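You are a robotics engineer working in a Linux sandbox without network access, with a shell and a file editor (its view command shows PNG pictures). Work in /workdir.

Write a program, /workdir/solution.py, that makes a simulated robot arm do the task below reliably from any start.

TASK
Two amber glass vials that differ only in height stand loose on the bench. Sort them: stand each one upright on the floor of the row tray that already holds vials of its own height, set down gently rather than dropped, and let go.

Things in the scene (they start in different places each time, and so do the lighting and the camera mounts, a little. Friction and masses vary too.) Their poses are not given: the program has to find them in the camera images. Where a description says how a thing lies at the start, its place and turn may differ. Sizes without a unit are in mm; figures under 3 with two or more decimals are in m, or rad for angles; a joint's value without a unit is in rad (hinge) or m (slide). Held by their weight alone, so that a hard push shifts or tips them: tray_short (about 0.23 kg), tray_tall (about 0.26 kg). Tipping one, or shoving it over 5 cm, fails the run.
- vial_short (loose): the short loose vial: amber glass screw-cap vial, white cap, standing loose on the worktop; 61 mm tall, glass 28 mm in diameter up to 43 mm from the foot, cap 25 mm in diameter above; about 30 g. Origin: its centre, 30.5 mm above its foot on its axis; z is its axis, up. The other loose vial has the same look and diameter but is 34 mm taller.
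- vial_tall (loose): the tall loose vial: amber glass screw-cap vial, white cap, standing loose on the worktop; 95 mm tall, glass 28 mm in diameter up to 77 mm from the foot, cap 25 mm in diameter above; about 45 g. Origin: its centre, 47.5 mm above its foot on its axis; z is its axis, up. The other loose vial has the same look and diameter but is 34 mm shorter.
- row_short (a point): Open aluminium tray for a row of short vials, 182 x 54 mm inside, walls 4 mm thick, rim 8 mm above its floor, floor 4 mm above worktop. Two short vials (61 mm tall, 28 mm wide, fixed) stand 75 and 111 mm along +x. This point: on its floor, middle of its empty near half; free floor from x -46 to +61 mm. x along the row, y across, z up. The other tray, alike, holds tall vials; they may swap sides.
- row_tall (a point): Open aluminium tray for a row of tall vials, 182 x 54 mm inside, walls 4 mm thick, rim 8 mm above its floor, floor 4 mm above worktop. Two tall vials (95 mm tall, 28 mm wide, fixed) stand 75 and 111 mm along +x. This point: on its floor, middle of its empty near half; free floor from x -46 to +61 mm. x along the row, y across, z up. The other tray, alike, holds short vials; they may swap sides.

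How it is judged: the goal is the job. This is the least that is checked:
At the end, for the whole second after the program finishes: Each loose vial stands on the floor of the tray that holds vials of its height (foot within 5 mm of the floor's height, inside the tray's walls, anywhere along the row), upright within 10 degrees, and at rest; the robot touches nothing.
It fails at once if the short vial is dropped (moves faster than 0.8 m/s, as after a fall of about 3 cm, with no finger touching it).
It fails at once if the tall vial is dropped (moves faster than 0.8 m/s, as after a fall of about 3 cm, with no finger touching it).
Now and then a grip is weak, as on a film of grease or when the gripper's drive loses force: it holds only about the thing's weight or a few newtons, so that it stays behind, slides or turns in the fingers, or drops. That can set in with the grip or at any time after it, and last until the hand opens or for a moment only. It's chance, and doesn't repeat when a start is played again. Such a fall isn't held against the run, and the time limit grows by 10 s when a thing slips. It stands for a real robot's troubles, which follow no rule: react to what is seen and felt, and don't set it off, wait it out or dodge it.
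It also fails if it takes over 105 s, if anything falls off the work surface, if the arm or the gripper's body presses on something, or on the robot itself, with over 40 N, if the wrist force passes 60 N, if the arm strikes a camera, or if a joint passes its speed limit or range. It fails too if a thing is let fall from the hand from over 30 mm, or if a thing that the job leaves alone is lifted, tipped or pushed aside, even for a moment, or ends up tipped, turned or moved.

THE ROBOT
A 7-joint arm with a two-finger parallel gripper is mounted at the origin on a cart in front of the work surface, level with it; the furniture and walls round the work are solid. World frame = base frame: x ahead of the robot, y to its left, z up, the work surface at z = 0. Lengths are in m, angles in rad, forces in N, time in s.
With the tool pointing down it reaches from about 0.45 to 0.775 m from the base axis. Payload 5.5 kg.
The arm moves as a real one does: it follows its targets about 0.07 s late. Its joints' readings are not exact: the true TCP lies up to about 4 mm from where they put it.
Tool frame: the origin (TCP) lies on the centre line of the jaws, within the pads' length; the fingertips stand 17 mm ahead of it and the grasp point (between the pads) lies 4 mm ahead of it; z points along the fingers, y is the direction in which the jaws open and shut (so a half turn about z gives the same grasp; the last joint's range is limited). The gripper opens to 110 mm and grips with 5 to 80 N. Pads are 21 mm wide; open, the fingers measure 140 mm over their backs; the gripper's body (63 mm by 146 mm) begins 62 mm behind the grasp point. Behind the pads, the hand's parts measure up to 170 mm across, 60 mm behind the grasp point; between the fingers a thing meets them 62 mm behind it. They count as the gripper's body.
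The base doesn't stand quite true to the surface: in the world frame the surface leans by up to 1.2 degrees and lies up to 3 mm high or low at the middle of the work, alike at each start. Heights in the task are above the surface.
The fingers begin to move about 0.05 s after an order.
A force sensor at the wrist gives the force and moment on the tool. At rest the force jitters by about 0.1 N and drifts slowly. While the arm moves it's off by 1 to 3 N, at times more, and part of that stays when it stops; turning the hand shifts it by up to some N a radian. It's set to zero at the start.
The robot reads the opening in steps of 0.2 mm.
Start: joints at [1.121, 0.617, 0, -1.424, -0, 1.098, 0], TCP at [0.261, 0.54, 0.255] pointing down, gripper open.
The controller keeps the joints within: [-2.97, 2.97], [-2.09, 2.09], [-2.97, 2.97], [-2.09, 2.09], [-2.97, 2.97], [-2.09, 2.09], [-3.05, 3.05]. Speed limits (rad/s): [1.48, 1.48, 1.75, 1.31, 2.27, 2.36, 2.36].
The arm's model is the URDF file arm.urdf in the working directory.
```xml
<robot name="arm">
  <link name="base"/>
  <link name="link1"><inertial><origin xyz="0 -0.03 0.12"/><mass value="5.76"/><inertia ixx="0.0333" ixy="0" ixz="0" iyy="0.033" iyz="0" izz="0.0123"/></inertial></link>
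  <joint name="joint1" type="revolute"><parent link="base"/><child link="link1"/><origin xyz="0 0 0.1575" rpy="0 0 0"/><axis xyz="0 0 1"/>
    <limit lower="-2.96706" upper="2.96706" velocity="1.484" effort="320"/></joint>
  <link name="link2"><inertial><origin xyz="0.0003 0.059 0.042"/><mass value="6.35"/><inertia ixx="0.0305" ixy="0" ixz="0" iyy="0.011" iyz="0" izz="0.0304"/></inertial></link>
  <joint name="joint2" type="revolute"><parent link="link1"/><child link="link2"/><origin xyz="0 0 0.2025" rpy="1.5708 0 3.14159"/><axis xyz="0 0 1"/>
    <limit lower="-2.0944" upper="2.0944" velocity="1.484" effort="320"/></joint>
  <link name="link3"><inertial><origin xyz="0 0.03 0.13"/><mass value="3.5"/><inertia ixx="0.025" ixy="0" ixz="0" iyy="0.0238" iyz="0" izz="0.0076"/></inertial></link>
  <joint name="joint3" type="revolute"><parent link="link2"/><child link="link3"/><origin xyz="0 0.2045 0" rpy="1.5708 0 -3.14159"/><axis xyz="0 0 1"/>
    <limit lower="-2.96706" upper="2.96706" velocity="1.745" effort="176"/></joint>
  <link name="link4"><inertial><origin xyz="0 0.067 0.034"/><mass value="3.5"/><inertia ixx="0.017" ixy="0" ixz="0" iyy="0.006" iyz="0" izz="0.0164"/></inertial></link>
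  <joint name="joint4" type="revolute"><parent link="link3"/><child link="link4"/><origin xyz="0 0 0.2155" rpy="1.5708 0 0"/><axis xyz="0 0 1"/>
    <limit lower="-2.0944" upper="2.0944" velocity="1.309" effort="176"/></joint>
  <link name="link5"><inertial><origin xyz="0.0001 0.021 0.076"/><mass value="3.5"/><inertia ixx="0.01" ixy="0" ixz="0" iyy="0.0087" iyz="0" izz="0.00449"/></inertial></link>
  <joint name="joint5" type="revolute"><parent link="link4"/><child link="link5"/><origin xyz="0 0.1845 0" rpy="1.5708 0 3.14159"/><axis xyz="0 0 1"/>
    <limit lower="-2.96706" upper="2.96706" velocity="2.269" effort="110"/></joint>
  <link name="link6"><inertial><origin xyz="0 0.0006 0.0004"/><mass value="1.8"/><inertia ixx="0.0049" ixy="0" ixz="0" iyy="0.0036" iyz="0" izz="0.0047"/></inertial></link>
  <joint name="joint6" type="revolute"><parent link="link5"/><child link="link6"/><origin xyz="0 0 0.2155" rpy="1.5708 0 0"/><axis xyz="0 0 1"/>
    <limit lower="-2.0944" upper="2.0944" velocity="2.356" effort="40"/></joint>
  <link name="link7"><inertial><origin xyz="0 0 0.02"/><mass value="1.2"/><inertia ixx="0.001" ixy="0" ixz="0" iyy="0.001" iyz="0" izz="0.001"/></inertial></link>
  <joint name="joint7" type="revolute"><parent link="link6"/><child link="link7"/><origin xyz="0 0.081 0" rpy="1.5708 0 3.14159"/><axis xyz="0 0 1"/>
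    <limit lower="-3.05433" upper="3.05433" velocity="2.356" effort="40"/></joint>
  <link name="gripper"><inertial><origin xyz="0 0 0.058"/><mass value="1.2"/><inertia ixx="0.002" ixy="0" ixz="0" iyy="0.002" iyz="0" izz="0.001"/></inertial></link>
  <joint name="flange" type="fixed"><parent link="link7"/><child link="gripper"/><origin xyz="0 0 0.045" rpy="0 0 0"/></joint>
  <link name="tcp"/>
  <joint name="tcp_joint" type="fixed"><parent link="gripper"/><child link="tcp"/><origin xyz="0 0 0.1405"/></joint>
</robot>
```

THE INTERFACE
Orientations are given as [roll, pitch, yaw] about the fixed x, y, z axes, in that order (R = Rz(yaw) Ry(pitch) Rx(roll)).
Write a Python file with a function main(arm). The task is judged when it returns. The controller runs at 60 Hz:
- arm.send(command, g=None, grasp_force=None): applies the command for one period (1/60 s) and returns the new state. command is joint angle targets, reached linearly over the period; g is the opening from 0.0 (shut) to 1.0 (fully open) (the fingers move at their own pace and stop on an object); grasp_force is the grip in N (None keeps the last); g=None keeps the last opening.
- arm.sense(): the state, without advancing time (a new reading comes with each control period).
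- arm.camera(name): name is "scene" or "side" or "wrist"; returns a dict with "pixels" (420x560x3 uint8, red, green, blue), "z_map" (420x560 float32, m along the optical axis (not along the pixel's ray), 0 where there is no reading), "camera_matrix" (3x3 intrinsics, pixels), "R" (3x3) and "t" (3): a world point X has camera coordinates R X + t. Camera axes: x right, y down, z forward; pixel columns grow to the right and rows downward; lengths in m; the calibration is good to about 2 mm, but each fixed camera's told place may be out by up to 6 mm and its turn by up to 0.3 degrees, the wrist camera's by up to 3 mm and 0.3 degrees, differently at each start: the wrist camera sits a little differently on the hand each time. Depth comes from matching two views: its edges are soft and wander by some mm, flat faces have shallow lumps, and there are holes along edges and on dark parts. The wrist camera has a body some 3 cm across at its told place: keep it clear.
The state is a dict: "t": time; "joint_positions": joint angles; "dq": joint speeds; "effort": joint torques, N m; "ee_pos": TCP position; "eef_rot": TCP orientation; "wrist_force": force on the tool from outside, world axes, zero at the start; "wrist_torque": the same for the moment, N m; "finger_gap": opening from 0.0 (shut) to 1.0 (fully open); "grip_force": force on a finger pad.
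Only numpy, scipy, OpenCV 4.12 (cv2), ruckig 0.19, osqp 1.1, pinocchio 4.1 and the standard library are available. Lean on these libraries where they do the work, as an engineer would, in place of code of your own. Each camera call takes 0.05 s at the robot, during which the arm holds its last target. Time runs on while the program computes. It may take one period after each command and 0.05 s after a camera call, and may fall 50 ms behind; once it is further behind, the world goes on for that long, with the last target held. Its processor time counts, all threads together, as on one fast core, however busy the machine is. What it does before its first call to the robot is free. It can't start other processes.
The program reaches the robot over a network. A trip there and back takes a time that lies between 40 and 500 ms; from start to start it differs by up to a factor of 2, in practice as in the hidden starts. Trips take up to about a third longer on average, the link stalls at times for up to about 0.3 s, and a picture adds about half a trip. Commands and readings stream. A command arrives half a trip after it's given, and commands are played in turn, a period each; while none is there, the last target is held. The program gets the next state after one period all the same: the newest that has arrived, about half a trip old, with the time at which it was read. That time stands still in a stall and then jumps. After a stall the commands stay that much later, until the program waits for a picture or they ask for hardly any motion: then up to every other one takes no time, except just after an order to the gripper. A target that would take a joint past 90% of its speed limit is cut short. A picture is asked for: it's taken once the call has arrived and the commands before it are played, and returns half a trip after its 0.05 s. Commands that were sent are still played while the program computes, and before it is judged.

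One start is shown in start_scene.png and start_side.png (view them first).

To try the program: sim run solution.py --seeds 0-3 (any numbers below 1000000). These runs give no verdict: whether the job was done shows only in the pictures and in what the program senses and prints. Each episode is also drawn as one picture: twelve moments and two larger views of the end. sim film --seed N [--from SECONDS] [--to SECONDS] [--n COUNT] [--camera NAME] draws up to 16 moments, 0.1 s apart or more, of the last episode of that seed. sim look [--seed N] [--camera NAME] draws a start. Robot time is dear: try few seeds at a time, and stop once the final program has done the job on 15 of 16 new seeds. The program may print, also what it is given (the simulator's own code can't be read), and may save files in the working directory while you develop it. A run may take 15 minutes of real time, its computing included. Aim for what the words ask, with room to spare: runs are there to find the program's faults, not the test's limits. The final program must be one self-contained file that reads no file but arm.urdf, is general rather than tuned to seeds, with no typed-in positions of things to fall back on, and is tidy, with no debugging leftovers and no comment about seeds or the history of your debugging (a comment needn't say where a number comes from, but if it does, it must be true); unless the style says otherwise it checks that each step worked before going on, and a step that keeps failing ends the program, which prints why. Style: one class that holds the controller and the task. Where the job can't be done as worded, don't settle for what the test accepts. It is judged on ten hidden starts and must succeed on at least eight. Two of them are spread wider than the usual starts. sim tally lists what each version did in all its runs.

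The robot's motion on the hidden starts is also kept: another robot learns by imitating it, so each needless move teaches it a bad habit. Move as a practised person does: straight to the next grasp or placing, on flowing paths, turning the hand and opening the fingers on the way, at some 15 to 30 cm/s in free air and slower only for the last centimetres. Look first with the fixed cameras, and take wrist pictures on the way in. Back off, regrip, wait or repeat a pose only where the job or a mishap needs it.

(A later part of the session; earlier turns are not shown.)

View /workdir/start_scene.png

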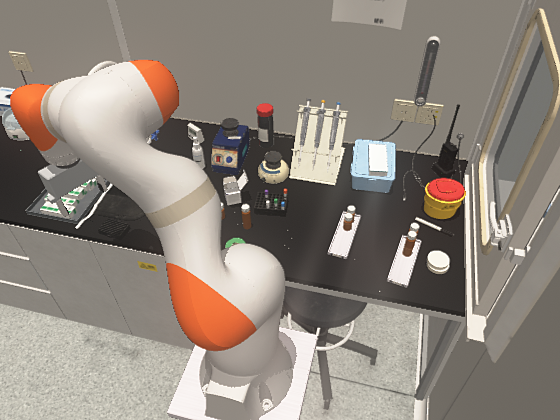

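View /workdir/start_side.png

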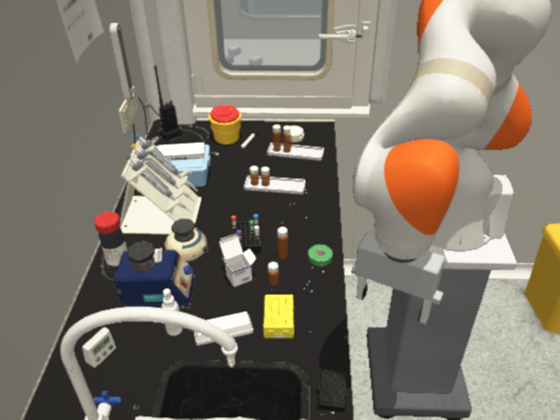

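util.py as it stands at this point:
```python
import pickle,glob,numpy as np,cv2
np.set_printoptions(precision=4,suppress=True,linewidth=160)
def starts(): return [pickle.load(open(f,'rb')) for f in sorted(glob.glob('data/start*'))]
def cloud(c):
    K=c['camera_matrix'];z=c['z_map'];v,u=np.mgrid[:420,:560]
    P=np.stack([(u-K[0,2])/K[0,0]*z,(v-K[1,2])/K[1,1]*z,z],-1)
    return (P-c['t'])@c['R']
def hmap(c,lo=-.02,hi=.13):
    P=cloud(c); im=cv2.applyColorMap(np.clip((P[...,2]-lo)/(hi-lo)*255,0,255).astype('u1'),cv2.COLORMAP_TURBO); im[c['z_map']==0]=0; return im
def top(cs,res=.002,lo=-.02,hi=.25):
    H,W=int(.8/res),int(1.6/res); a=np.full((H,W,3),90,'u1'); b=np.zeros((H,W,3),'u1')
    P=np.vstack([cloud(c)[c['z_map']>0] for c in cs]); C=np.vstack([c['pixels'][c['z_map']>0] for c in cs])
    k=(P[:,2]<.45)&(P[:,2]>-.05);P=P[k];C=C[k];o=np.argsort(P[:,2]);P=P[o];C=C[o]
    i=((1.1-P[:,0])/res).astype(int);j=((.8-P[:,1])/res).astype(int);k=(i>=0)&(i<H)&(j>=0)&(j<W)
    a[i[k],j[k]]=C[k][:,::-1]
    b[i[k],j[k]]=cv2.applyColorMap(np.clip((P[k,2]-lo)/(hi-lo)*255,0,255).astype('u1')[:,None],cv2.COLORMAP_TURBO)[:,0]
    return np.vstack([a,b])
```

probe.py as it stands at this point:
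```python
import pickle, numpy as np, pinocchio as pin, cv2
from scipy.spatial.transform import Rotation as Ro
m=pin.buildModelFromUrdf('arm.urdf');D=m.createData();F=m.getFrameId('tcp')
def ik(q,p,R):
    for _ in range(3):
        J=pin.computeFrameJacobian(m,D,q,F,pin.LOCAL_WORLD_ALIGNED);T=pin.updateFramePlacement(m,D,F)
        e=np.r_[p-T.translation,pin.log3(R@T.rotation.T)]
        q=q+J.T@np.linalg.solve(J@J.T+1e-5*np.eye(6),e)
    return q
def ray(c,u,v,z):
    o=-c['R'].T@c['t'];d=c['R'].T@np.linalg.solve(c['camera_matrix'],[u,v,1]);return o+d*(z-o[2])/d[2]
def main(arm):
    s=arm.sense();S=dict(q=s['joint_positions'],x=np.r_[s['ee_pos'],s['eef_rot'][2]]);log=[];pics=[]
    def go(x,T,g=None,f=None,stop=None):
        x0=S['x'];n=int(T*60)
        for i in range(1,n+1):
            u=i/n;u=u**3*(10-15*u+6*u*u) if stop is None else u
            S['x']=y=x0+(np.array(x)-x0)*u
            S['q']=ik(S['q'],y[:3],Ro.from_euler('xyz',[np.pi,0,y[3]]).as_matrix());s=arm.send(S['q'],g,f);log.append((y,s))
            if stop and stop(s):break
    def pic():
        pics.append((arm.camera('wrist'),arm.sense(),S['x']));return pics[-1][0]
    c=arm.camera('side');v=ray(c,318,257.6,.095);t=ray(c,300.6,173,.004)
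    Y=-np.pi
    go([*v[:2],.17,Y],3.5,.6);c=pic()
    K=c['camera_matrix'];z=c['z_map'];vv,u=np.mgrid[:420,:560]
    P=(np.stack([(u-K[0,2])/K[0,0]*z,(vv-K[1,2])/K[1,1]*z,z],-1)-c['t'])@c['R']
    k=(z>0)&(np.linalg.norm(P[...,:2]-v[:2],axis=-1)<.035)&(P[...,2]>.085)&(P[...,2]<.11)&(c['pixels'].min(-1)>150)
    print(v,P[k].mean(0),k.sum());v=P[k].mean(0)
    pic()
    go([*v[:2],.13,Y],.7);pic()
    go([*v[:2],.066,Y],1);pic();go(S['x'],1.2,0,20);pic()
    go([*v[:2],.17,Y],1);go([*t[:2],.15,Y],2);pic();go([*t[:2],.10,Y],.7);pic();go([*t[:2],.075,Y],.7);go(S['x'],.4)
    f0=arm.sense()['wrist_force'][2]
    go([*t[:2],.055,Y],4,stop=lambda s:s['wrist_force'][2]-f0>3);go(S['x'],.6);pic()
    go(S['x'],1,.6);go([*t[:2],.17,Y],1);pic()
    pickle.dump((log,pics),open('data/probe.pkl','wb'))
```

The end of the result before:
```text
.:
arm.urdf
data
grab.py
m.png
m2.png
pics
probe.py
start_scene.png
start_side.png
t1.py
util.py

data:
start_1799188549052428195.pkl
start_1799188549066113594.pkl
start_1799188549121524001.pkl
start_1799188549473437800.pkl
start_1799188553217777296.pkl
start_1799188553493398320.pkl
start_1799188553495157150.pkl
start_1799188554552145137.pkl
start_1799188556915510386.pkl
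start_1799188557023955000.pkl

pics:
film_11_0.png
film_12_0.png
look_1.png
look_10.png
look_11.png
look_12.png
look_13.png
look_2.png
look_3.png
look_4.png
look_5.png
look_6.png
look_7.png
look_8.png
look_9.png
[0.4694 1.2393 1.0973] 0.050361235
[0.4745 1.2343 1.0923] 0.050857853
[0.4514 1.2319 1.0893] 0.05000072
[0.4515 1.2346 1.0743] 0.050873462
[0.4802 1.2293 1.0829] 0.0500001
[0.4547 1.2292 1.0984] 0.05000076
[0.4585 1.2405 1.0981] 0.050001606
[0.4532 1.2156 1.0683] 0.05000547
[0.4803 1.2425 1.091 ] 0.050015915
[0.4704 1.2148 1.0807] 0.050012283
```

```bash
cd /workdir; sed -i 's/min(-1)>150/min(-1)>75/' probe.py
sim run probe.py --seeds 0
python3 -c "
from util import *
log,p=pickle.load(open('data/probe.pkl','rb'))
r=[np.hstack([c['pixels'][...,::-1],hmap(c,-.02,.18)]) for c,_,_ in p];del r[1]
cv2.imwrite('w.png',np.vstack([np.hstack(r[i:i+2]) for i in range(0,8,2)]))
for y,s in log[200::7]: print('%.2f'%s['t'],y[:3],s['ee_pos'],s['wrist_force'].round(2),'%.1f %.1f'%(s['finger_gap']*110,s['grip_force']))
for c,s,x in p: print(-c['R'].T@c['t']-s['ee_pos'],s['ee_pos']-x[:3],s['t'])
"
```

```text
seed 0: ran (20.82 s, 0.07 s of it while the program computed)
  peaks (forces smoothed over 0.04 s; joint_speed as a share of its limit): {'wrist_N': 35.21, 'joint_speed': 0.68}
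  printed:
    [0.39181153 0.24431396 0.095     ] [0.39370567 0.23400459 0.09996891] 1567
seed 0 drawn, picture: /workdir/pics/film_13_0.png
1 run
3.67 [0.3917 0.2445 0.1701] [0.3885 0.2517 0.1721] [-0.07 -1.13 -0.17] 66.1 0.0
3.79 [0.3918 0.2443 0.17  ] [0.3902 0.2479 0.171 ] [ 0.66 -1.12  0.05] 66.1 0.0
4.77 [0.3918 0.2442 0.1694] [0.3918 0.2443 0.17  ] [ 0.45 -0.28 -0.11] 66.1 0.0
4.89 [0.3921 0.2428 0.1642] [0.3918 0.2443 0.17  ] [ 0.53 -0.25 -0.11] 66.1 0.0
5.02 [0.3926 0.2401 0.1535] [0.3918 0.2443 0.17  ] [ 0.48 -0.32  0.11] 66.1 0.0
5.12 [0.3932 0.2369 0.1414] [0.3919 0.2441 0.1692] [-0.04 -0.08  0.73] 66.1 0.0
5.23 [0.3936 0.2347 0.1328] [0.3921 0.2429 0.1642] [ 0.43 -1.31  0.04] 66.1 0.0
5.36 [0.3937 0.234  0.13  ] [0.3926 0.2403 0.1541] [ 0.52 -0.04  0.8 ] 66.1 0.0
5.92 [0.3937 0.234  0.1297] [0.3937 0.234  0.13  ] [ 0.74 -0.44  0.09] 66.1 0.0
6.05 [0.3937 0.234  0.1263] [0.3937 0.234  0.13  ] [ 0.6  -0.51  0.01] 66.1 0.0
6.17 [0.3937 0.234  0.1181] [0.3937 0.234  0.13  ] [ 0.51 -0.44  0.06] 66.1 0.0
6.26 [0.3937 0.234  0.1059] [0.3937 0.234  0.1299] [ 0.35 -0.61  0.41] 66.1 0.0
6.39 [0.3937 0.234  0.092 ] [0.3938 0.2341 0.1272] [ 0.54 -0.59  0.82] 66.1 0.0
6.51 [0.3937 0.234  0.0794] [0.3938 0.234  0.1199] [-1.24 -1.01  0.36] 66.1 0.0
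6.63 [0.3937 0.234  0.0706] [0.3938 0.2341 0.1075] [ 0.27 -0.59  0.35] 66.1 0.0
6.76 [0.3937 0.234  0.0665] [0.3937 0.234  0.0927] [ 0.38 -0.91  0.39] 66.1 0.0
7.31 [0.3937 0.234  0.066 ] [0.3937 0.234  0.066 ] [ 0.66 -0.31  0.01] 66.1 0.0
7.43 [0.3937 0.234  0.066 ] [0.3937 0.234  0.066 ] [ 0.58 -0.32 -0.02] 66.1 0.0
7.52 [0.3937 0.234  0.066 ] [0.3937 0.234  0.066 ] [ 0.61 -0.41  0.06] 66.1 0.0
7.62 [0.3937 0.234  0.066 ] [0.3937 0.234  0.066 ] [ 0.55 -0.35 -0.04] 65.4 0.0
7.77 [0.3937 0.234  0.066 ] [0.3937 0.234  0.066 ] [ 0.48 -0.55 -0.43] 27.6 20.0
7.89 [0.3937 0.234  0.066 ] [0.3937 0.234  0.066 ] [ 0.66 -0.36 -0.39] 27.6 20.0
8.03 [0.3937 0.234  0.066 ] [0.3937 0.234  0.066 ] [ 0.63 -0.45 -0.34] 27.6 20.0
8.13 [0.3937 0.234  0.066 ] [0.3937 0.234  0.066 ] [ 0.68 -0.38 -0.52] 27.6 20.0
8.23 [0.3937 0.234  0.066 ] [0.3937 0.234  0.066 ] [ 0.69 -0.32 -0.31] 27.6 20.0
8.37 [0.3937 0.234  0.066 ] [0.3937 0.234  0.066 ] [ 0.62 -0.39 -0.43] 27.6 20.0
8.46 [0.3937 0.234  0.066 ] [0.3937 0.234  0.066 ] [ 0.66 -0.31 -0.38] 27.6 20.0
9.03 [0.3937 0.234  0.0669] [0.3937 0.234  0.066 ] [ 0.64 -0.37 -0.33] 27.6 20.0
9.15 [0.3937 0.234  0.0734] [0.3937 0.234  0.066 ] [ 0.63 -0.39 -0.36] 27.6 20.0
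9.24 [0.3937 0.234  0.0878] [0.3937 0.234  0.066 ] [ 0.59 -0.35 -0.41] 27.6 20.0
9.38 [0.3937 0.234  0.1083] [0.3936 0.234  0.0676] [ 0.59 -0.64 -1.31] 27.6 20.0
9.45 [0.3937 0.234  0.1308] [0.3936 0.2339 0.0712] [ 0.63 -0.34 -1.21] 27.6 20.0
9.61 [0.3937 0.234  0.1507] [0.3936 0.2339 0.0897] [ 2.63 -1.1   0.45] 27.6 20.0
9.73 [0.3937 0.234  0.164 ] [0.3936 0.234  0.1036] [ 0.3  -0.78 -4.22] 27.6 20.0
9.85 [0.3937 0.234  0.1695] [0.3937 0.234  0.1249] [ 0.19 -0.53  0.4 ] 27.6 20.0
9.97 [0.3937 0.234  0.17  ] [0.3938 0.2341 0.1459] [-1.51  0.55 -0.74] 27.6 20.0
10.07 [0.3939 0.2322 0.1699] [0.3938 0.2341 0.1603] [0.6  0.68 0.65] 27.6 20.0
10.18 [0.3946 0.2249 0.1696] [0.3938 0.2341 0.1676] [0.33 0.28 0.92] 27.6 20.0
10.32 [0.3961 0.2095 0.169 ] [0.3938 0.234  0.17  ] [ 0.52 -0.51 -0.38] 27.6 20.0
10.43 [0.3985 0.1849 0.1679] [0.3939 0.232  0.1699] [ 0.73  0.87 -0.28] 27.6 20.0
10.53 [0.4018 0.1513 0.1665] [0.3945 0.226  0.1696] [0.93 0.7  0.26] 27.6 20.0
10.67 [0.4059 0.1099 0.1648] [0.3962 0.2088 0.1689] [1.5  0.15 1.46] 27.6 20.0
10.78 [0.4106 0.0625 0.1628] [0.3985 0.1861 0.168 ] [-1.35 -0.51  0.57] 27.6 20.0
10.90 [0.4156 0.0116 0.1606] [0.4021 0.1502 0.1665] [ 1.9  -0.44 -0.8 ] 27.6 20.0
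11.01 [ 0.4207 -0.0401  0.1584] [0.4059 0.1119 0.1648] [ 0.48  0.05 -0.03] 27.6 20.0
11.09 [ 0.4256 -0.0898  0.1563] [0.4092 0.0787 0.1635] [ 1.17 -2.45 -0.99] 27.6 20.0
11.24 [ 0.43   -0.1349  0.1544] [0.4153 0.0165 0.1609] [0.27 2.81 0.06] 27.6 20.0
11.34 [ 0.4337 -0.1731  0.1528] [ 0.4192 -0.0229  0.1591] [ 0.1   0.02 -0.86] 27.6 20.0
11.47 [ 0.4367 -0.2029  0.1516] [ 0.4248 -0.0805  0.1568] [ 1.16 -1.65 -4.41] 27.6 20.0
11.60 [ 0.4387 -0.2235  0.1507] [ 0.4296 -0.1297  0.1547] [-0.1  -1.67 -0.51] 27.6 20.0
11.71 [ 0.4399 -0.2353  0.1502] [ 0.4332 -0.1664  0.1531] [-0.03 -2.83  0.33] 27.6 20.0
11.81 [ 0.4403 -0.2398  0.15  ] [ 0.4358 -0.1939  0.152 ] [-0.27 -2.84  0.34] 27.6 20.0
12.42 [ 0.4404 -0.2403  0.15  ] [ 0.4403 -0.2404  0.15  ] [ 0.34 -0.18 -0.49] 27.6 20.0
12.51 [ 0.4404 -0.2403  0.1475] [ 0.4404 -0.2403  0.15  ] [ 0.48 -0.17 -0.5 ] 27.6 20.0
12.64 [ 0.4404 -0.2403  0.1377] [ 0.4403 -0.2403  0.15  ] [ 0.49 -0.28 -0.33] 27.6 20.0
12.78 [ 0.4404 -0.2403  0.1228] [ 0.4404 -0.2403  0.1497] [ 0.42 -0.13  0.1 ] 27.6 20.0
12.88 [ 0.4404 -0.2403  0.1088] [ 0.4405 -0.2404  0.1462] [ 0.17 -0.27  1.12] 27.6 20.0
13.00 [ 0.4404 -0.2403  0.1012] [ 0.4405 -0.2404  0.1352] [ 0.76 -1.65  0.94] 27.6 20.0
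13.56 [ 0.4404 -0.2403  0.1   ] [ 0.4403 -0.2403  0.1   ] [ 0.31 -0.36 -0.32] 27.6 20.0
13.69 [ 0.4404 -0.2403  0.0987] [ 0.4404 -0.2403  0.1   ] [ 0.43 -0.27 -0.26] 27.6 20.0
13.78 [ 0.4404 -0.2403  0.0938] [ 0.4404 -0.2403  0.1   ] [ 0.36 -0.27 -0.3 ] 27.6 20.0
13.93 [ 0.4404 -0.2403  0.0864] [ 0.4404 -0.2403  0.0999] [ 0.28 -0.59  0.09] 27.6 20.0
14.03 [ 0.4404 -0.2403  0.0794] [ 0.4404 -0.2403  0.0983] [-0.1  -0.62  0.38] 27.6 20.0
14.16 [ 0.4404 -0.2403  0.0756] [ 0.4404 -0.2404  0.0922] [0.41 0.52 0.12] 27.6 20.0
14.27 [ 0.4404 -0.2403  0.075 ] [ 0.4404 -0.2403  0.0852] [ 0.47 -1.38 -1.99] 27.6 20.0
14.39 [ 0.4404 -0.2403  0.075 ] [ 0.4403 -0.2403  0.0786] [ 0.75 -0.81 -0.76] 27.6 20.0
14.50 [ 0.4404 -0.2403  0.075 ] [ 0.4403 -0.2403  0.0755] [ 0.68 -0.23 -0.64] 27.6 20.0
14.61 [ 0.4404 -0.2403  0.075 ] [ 0.4403 -0.2403  0.075 ] [ 0.49 -0.56 -0.3 ] 27.6 20.0
14.73 [ 0.4404 -0.2403  0.0746] [ 0.4403 -0.2403  0.075 ] [ 0.54 -0.51 -0.33] 27.6 20.0
14.86 [ 0.4404 -0.2403  0.074 ] [ 0.4404 -0.2403  0.075 ] [ 0.48 -0.53 -0.4 ] 27.6 20.0
14.97 [ 0.4404 -0.2403  0.0734] [ 0.4404 -0.2403  0.075 ] [ 0.44 -0.52 -0.13] 27.6 20.0
15.08 [ 0.4404 -0.2403  0.0728] [ 0.4404 -0.2403  0.0746] [ 0.31 -0.25 -0.23] 27.6 20.0
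15.20 [ 0.4404 -0.2403  0.0722] [ 0.4404 -0.2403  0.0741] [ 0.45 -0.64 -0.36] 27.6 20.0
15.30 [ 0.4404 -0.2403  0.0717] [ 0.4404 -0.2403  0.0736] [ 0.4  -0.55 -0.4 ] 27.6 20.0
15.41 [ 0.4404 -0.2403  0.0711] [ 0.4404 -0.2403  0.0731] [ 0.55 -0.74 -0.03] 27.6 20.0
15.56 [ 0.4404 -0.2403  0.0705] [ 0.4404 -0.2403  0.0723] [ 0.44 -0.87 -0.43] 27.6 20.0
15.68 [ 0.4404 -0.2403  0.0699] [ 0.4404 -0.2403  0.0717] [ 0.96 -0.58 -0.41] 27.6 20.0
15.80 [ 0.4404 -0.2403  0.0693] [ 0.4404 -0.2403  0.0711] [ 0.46 -0.28  2.43] 27.6 20.0
15.90 [ 0.4404 -0.2403  0.0692] [ 0.4405 -0.2405  0.0708] [-0.19  0.08 16.83] 27.6 20.0
16.02 [ 0.4404 -0.2403  0.0692] [ 0.4408 -0.2406  0.0706] [-0.94  0.55 29.87] 27.6 20.0
16.14 [ 0.4404 -0.2403  0.0692] [ 0.441  -0.2409  0.0702] [-0.72  0.08 35.62] 27.6 20.1
16.24 [ 0.4404 -0.2403  0.0692] [ 0.4411 -0.2409  0.0701] [-0.33 -1.42 35.36] 27.6 20.0
16.38 [ 0.4404 -0.2403  0.0692] [ 0.4411 -0.2409  0.0701] [-0.49 -1.58 35.04] 27.6 20.0
16.93 [ 0.4404 -0.2403  0.0692] [ 0.4411 -0.2409  0.0701] [-0.36 -1.47 35.15] 27.6 20.0
17.05 [ 0.4404 -0.2403  0.0692] [ 0.4411 -0.2409  0.0701] [-0.38 -1.53 35.14] 27.6 20.0
17.18 [ 0.4404 -0.2403  0.0692] [ 0.441  -0.2409  0.07  ] [ 0.31 -0.41 -1.  ] 29.3 0.0
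17.27 [ 0.4404 -0.2403  0.0692] [ 0.4404 -0.2404  0.0693] [ 0.56 -0.7  -0.53] 56.8 0.3
17.38 [ 0.4404 -0.2403  0.0692] [ 0.4404 -0.2403  0.0693] [ 0.59 -0.59 -0.04] 64.9 0.0
17.52 [ 0.4404 -0.2403  0.0692] [ 0.4404 -0.2403  0.0693] [ 0.5  -0.51  0.  ] 65.9 0.0
17.64 [ 0.4404 -0.2403  0.0692] [ 0.4404 -0.2403  0.0693] [ 0.61 -0.57 -0.09] 66.1 0.0
17.72 [ 0.4404 -0.2403  0.0692] [ 0.4404 -0.2404  0.0693] [ 0.44 -0.4  -0.1 ] 66.1 0.0
17.85 [ 0.4404 -0.2403  0.0693] [ 0.4404 -0.2404  0.0693] [ 0.52 -0.49 -0.22] 66.1 0.0
17.98 [ 0.4404 -0.2403  0.0712] [ 0.4404 -0.2404  0.0693] [ 0.52 -0.52 -0.14] 66.1 0.0
18.11 [ 0.4404 -0.2403  0.0797] [ 0.4404 -0.2404  0.0693] [ 0.58 -0.5  -0.1 ] 66.1 0.0
18.19 [ 0.4404 -0.2403  0.0956] [ 0.4403 -0.2403  0.0693] [ 0.39 -0.75 -0.39] 66.1 0.0
18.34 [ 0.4404 -0.2403  0.1165] [ 0.4403 -0.2403  0.0727] [ 0.39 -0.59 -0.74] 66.1 0.0
18.45 [ 0.4404 -0.2403  0.138 ] [ 0.4402 -0.2403  0.0803] [-0.21 -0.37 -1.88] 66.1 0.1
18.57 [ 0.4404 -0.2403  0.1557] [ 0.4403 -0.2403  0.0962] [-0.37  0.19 -0.04] 66.1 0.0
18.68 [ 0.4404 -0.2403  0.1664] [ 0.4403 -0.2403  0.117 ] [ 0.1  -0.2  -0.79] 66.1 0.0
18.81 [ 0.4404 -0.2403  0.1699] [ 0.4404 -0.2404  0.1399] [1.44 2.02 1.32] 66.1 0.0
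[0.0668 0.0126 0.1216] [ 0. -0.  0.] 4.275
[0.0668 0.0126 0.1216] [0. 0. 0.] 4.7
[0.0668 0.0127 0.1222] [-0. -0. -0.] 5.85
[0.0668 0.0126 0.122 ] [-0. -0. -0.] 7.2917
[0.0668 0.0126 0.1216] [-0. -0. -0.] 8.9083
[0.0668 0.0129 0.1216] [-0. -0. -0.] 12.4
[0.0667 0.0126 0.1218] [-0.  0. -0.] 13.5583
[0.0666 0.0127 0.1217] [ 0.0007 -0.0006  0.0008] 16.85
[0.0669 0.0126 0.1213] [ 0. -0.  0.] 19.2917
```

View /workdir/w.png

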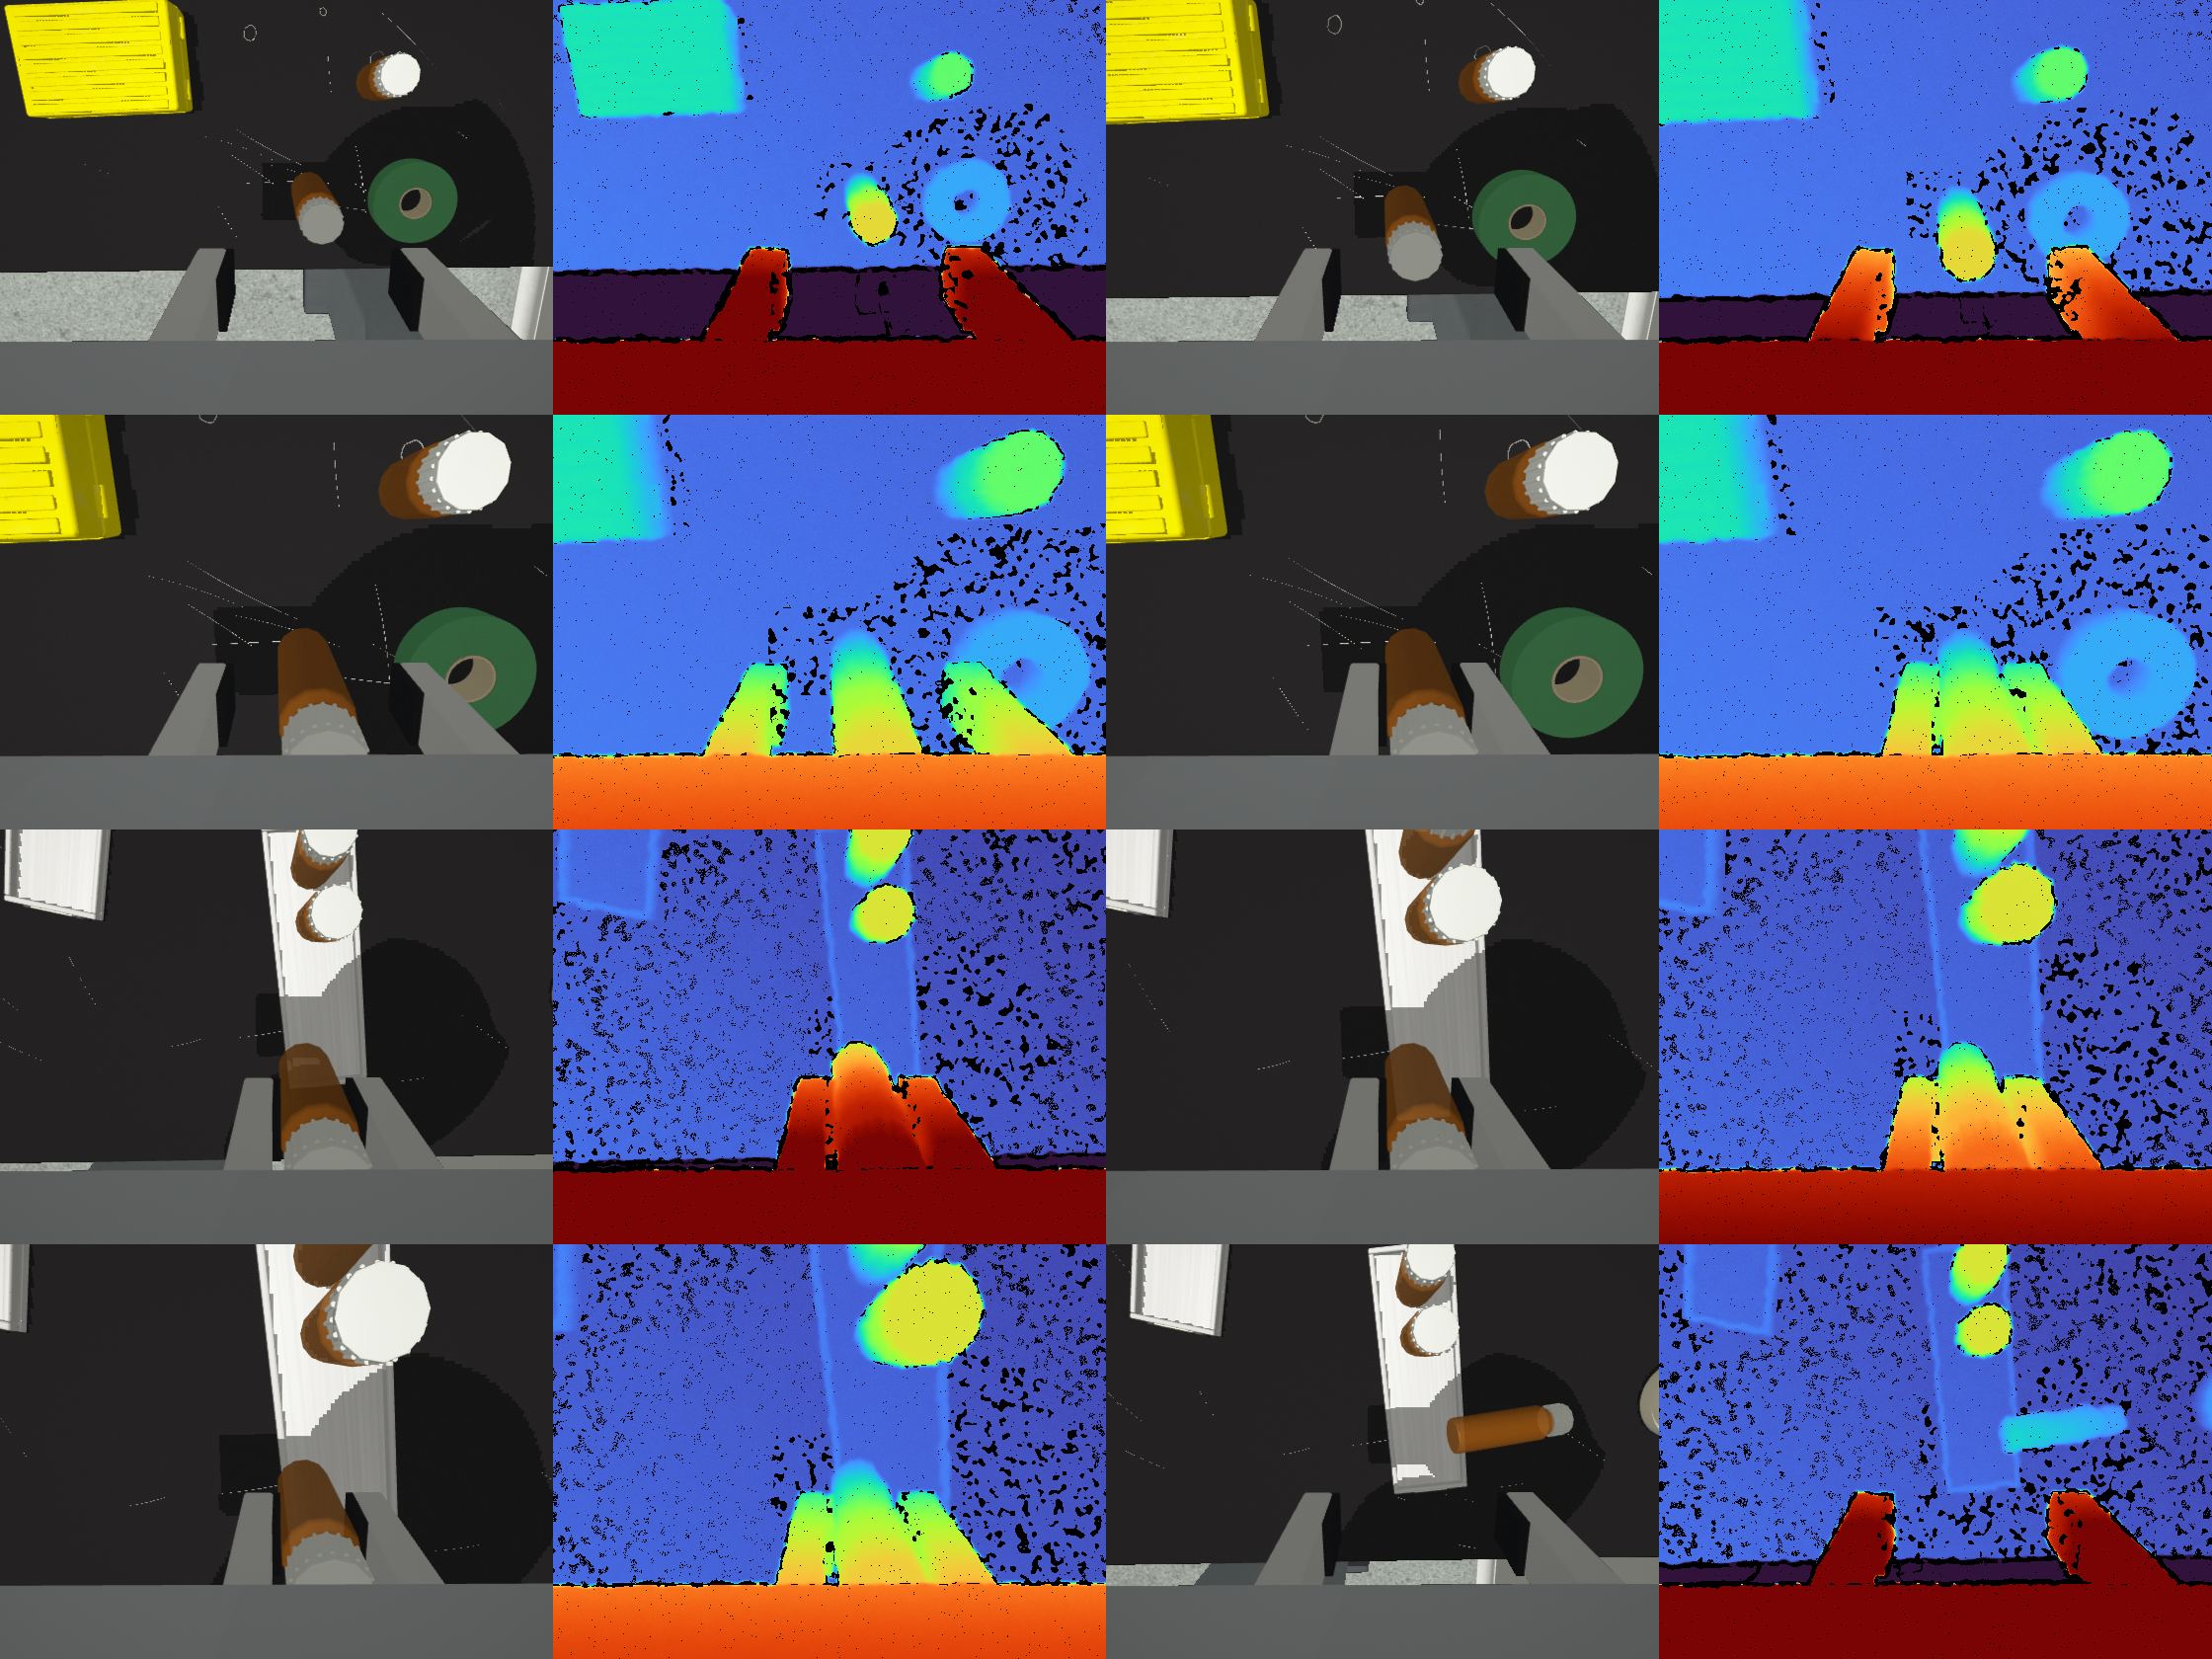

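```bash
cd /workdir; cat > t2.py <<'E'
from util import *
from scipy.optimize import least_squares
from scipy.spatial.transform import Rotation as Ro
log,pics=pickle.load(open('data/probe.pkl','rb'))
ims=[]
for c,s,x in pics:
    P=cloud(c);ok=c['z_map']>0;h=cv2.cvtColor(c['pixels'],cv2.COLOR_RGB2HSV)
    k=ok&(abs(P[...,2])<.02)&(h[...,2]<60)&(np.linalg.norm(P[...,:2]-x[:2],axis=-1)<.15)
    p=P[k];A=np.c_[p[:,:2]-x[:2],np.ones(len(p))];w=np.ones(len(p),bool)
    for t in (.01,.004,.002,.002):
        pl=np.linalg.lstsq(A[w],p[w,2],rcond=None)[0];w=abs(A@pl-p[:,2])<t
    am=(h[...,0]>=6)&(h[...,0]<=19)&(h[...,1]>110)&(h[...,2]>35)
    k=(cv2.erode(am.astype('u1'),np.ones((7,7)))>0)&ok&(np.linalg.norm(P[...,:2]-x[:2],axis=-1)<.035)
    q=P[k]-x[:3]
    def f(v):
        a=np.array([v[2],v[3],1]);a/=np.linalg.norm(a);d=q-[v[0],v[1],0];return np.linalg.norm(np.cross(d,a),axis=1)-.014
    r=least_squares(f,[0,0,0,0],loss='cauchy',f_scale=.001)
    print(pl,np.std((A@pl-p[:,2])[w]).round(4),'cyl',r.x,np.std(r.fun).round(4),len(q),np.percentile(h[k],[1,50,99],axis=0).T.ravel())
    if len(ims)<8:
        im=np.full((600,500,3),(120,60,0),'u1');k=ok&(abs(P[...,1]-x[1]-r.x[1])<.004)&(abs(P[...,0]-x[0])<.049);Q=P[k]-[x[0],0,pl[2] if len(ims)<5 else x[2]-.066+.004]
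        i=(550-Q[:,2]*5000).astype(int);j=(250+Q[:,0]*5000).astype(int);g=(i>=0)&(i<600)
        cv2.rectangle(im,(180,550),(320,550-385),(0,255,0));cv2.rectangle(im,(188,165),(312,75),(0,255,0))
        for a,b,cc in zip(i[g],j[g],c['pixels'][k][g]): cv2.circle(im,(int(b),int(a)),1,[min(255,int(v)*2) for v in cc[::-1]],-1)
        ims.append(im)
cv2.imwrite('w2.png',np.vstack([np.hstack(ims[:4]),np.hstack(ims[4:])]))
c,s,x=pics[2];P=(cloud(c)-s['ee_pos'])@Ro.from_euler('xyz',s['eef_rot']).as_matrix()
for z in np.arange(-.07,.02,.008):
    k=(c['z_map']>0)&(abs(P[...,2]-z)<.003)
    if k.sum()>20: print(round(z,3),np.percentile(P[k][:,0],[3,50]),np.percentile(P[k][:,1],[1,99]))
E
python3 t2.py
```

View /workdir/w2.png

```text
[-0.0184  0.0128  0.0066] 0.0007 cyl [-0.0006 -0.0116  0.0039 -0.0063] 0.0004 544 [ 14.  14.  15. 199. 208. 218.  74.  78. 112.]
[-0.0183  0.0127  0.0067] 0.0007 cyl [-0.0004 -0.0149  0.0064 -0.0343] 0.0003 544 [ 13.43  14.    15.   198.43 207.   218.    74.    78.   111.  ]
[-0.0185  0.0131  0.0067] 0.0007 cyl [-0.0028  0.0005  0.0082  0.0189] 0.0003 1038 [ 14.  14.  15. 198. 207. 219.  73.  78. 120.]
[-0.0189  0.0135  0.0071] 0.0007 cyl [-0.0035 -0.0002  0.0107 -0.0073] 0.0006 3842 [ 14.   14.   15.  198.  206.5 219.   74.   80.  129. ]
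[-0.019   0.0134  0.0071] 0.0007 cyl [-0.0035 -0.0009  0.0084 -0.0188] 0.0006 3840 [ 14.  14.  15. 198. 207. 219.  74.  80. 129.]
[-0.0206  0.0181 -0.0003] 0.0007 cyl [-0.0037 -0.0006  0.0018 -0.0124] 0.0006 3792 [ 14.  15.  15. 148. 205. 222.  69.  86. 119.]
[-0.0205  0.0182  0.    ] 0.0007 cyl [-0.0036 -0.001   0.0035 -0.0087] 0.0006 3777 [ 14.  15.  15. 169. 177. 221.  78.  89. 132.]
[-0.0205  0.0184  0.0001] 0.0007 cyl [-0.0029 -0.0015  0.0228 -0.0294] 0.0005 3627 [ 14.  15.  15. 169. 176. 219.  80.  89. 133.]
numpy/_core/_methods.py:222: RuntimeWarning: Degrees of freedom <= 0 for slice
  ret = _var(a, axis=axis, dtype=dtype, out=out, ddof=ddof,
numpy/_core/_methods.py:180: RuntimeWarning: invalid value encountered in divide
  arrmean = um.true_divide(arrmean, div, out=arrmean,
numpy/_core/_methods.py:214: RuntimeWarning: invalid value encountered in scalar divide
  ret = ret.dtype.type(ret / rcount)
Traceback (most recent call last):
  File "/workdir/t2.py", line 18, in <module>
    print(pl,np.std((A@pl-p[:,2])[w]).round(4),'cyl',r.x,np.std(r.fun).round(4),len(q),np.percentile(h[k],[1,50,99],axis=0).T.ravel())
                                                                                       ~~~~~~~~~~~~~^^^^^^^^^^^^^^^^^^^^^^^
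IndexError: index 0 is out of bounds for axis 0 with size 0
```

```text
The path /workdir/w2.png does not exist. Please provide a valid path.
```

```bash
cd /workdir; sed -i 's/for c,s,x in pics:/for c,s,x in pics[:8]:/' t2.py; python3 t2.py | tail -12; ls
```

View /workdir/w2.png

```text
-0.07 [-0.0227 -0.0219] [-0.0345  0.0612]
-0.062 [-0.0224 -0.0216] [-0.0387  0.0659]
-0.054 [-0.0172 -0.0154] [-0.0461  0.0733]
-0.046 [-0.0115 -0.009 ] [-0.0463  0.0551]
-0.038 [-0.0088 -0.008 ] [-0.0498  0.0587]
-0.03 [-0.0089 -0.0077] [-0.0506  0.0478]
-0.022 [-0.009  -0.0075] [-0.0501  0.0475]
-0.014 [-0.0089 -0.0029] [-0.0482  0.0478]
-0.006 [-0.009  -0.0077] [-0.0523  0.049 ]
0.002 [-0.0091 -0.0078] [-0.0527  0.0485]
0.01 [-0.0089 -0.0073] [-0.0511  0.0584]
0.018 [-0.007  -0.0031] [-0.0524  0.0604]
arm.urdf
data
grab.py
m.png
m2.png
pics
probe.py
start_scene.png
start_side.png
t1.py
t2.py
util.py
w.png
w2.png
```

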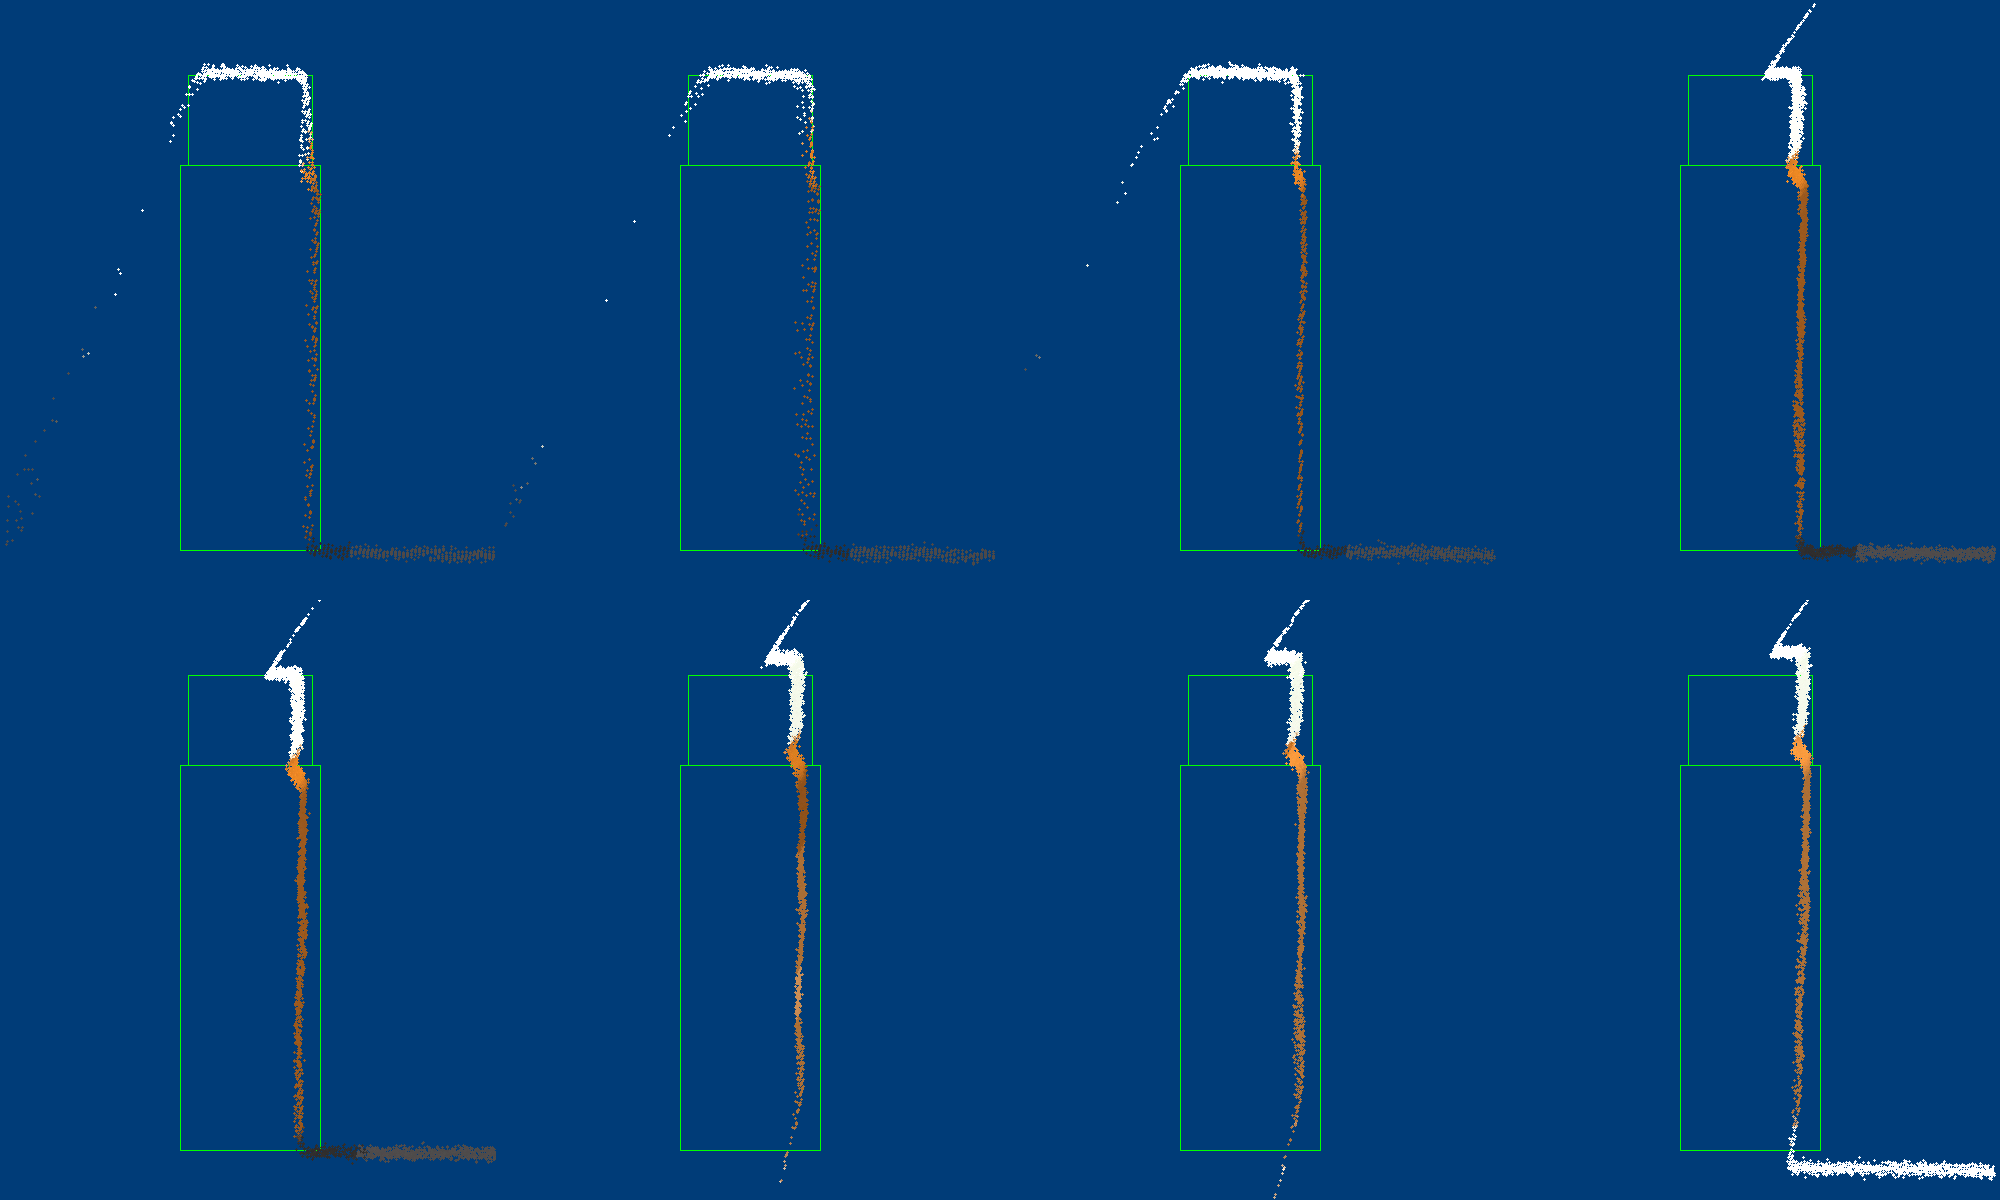

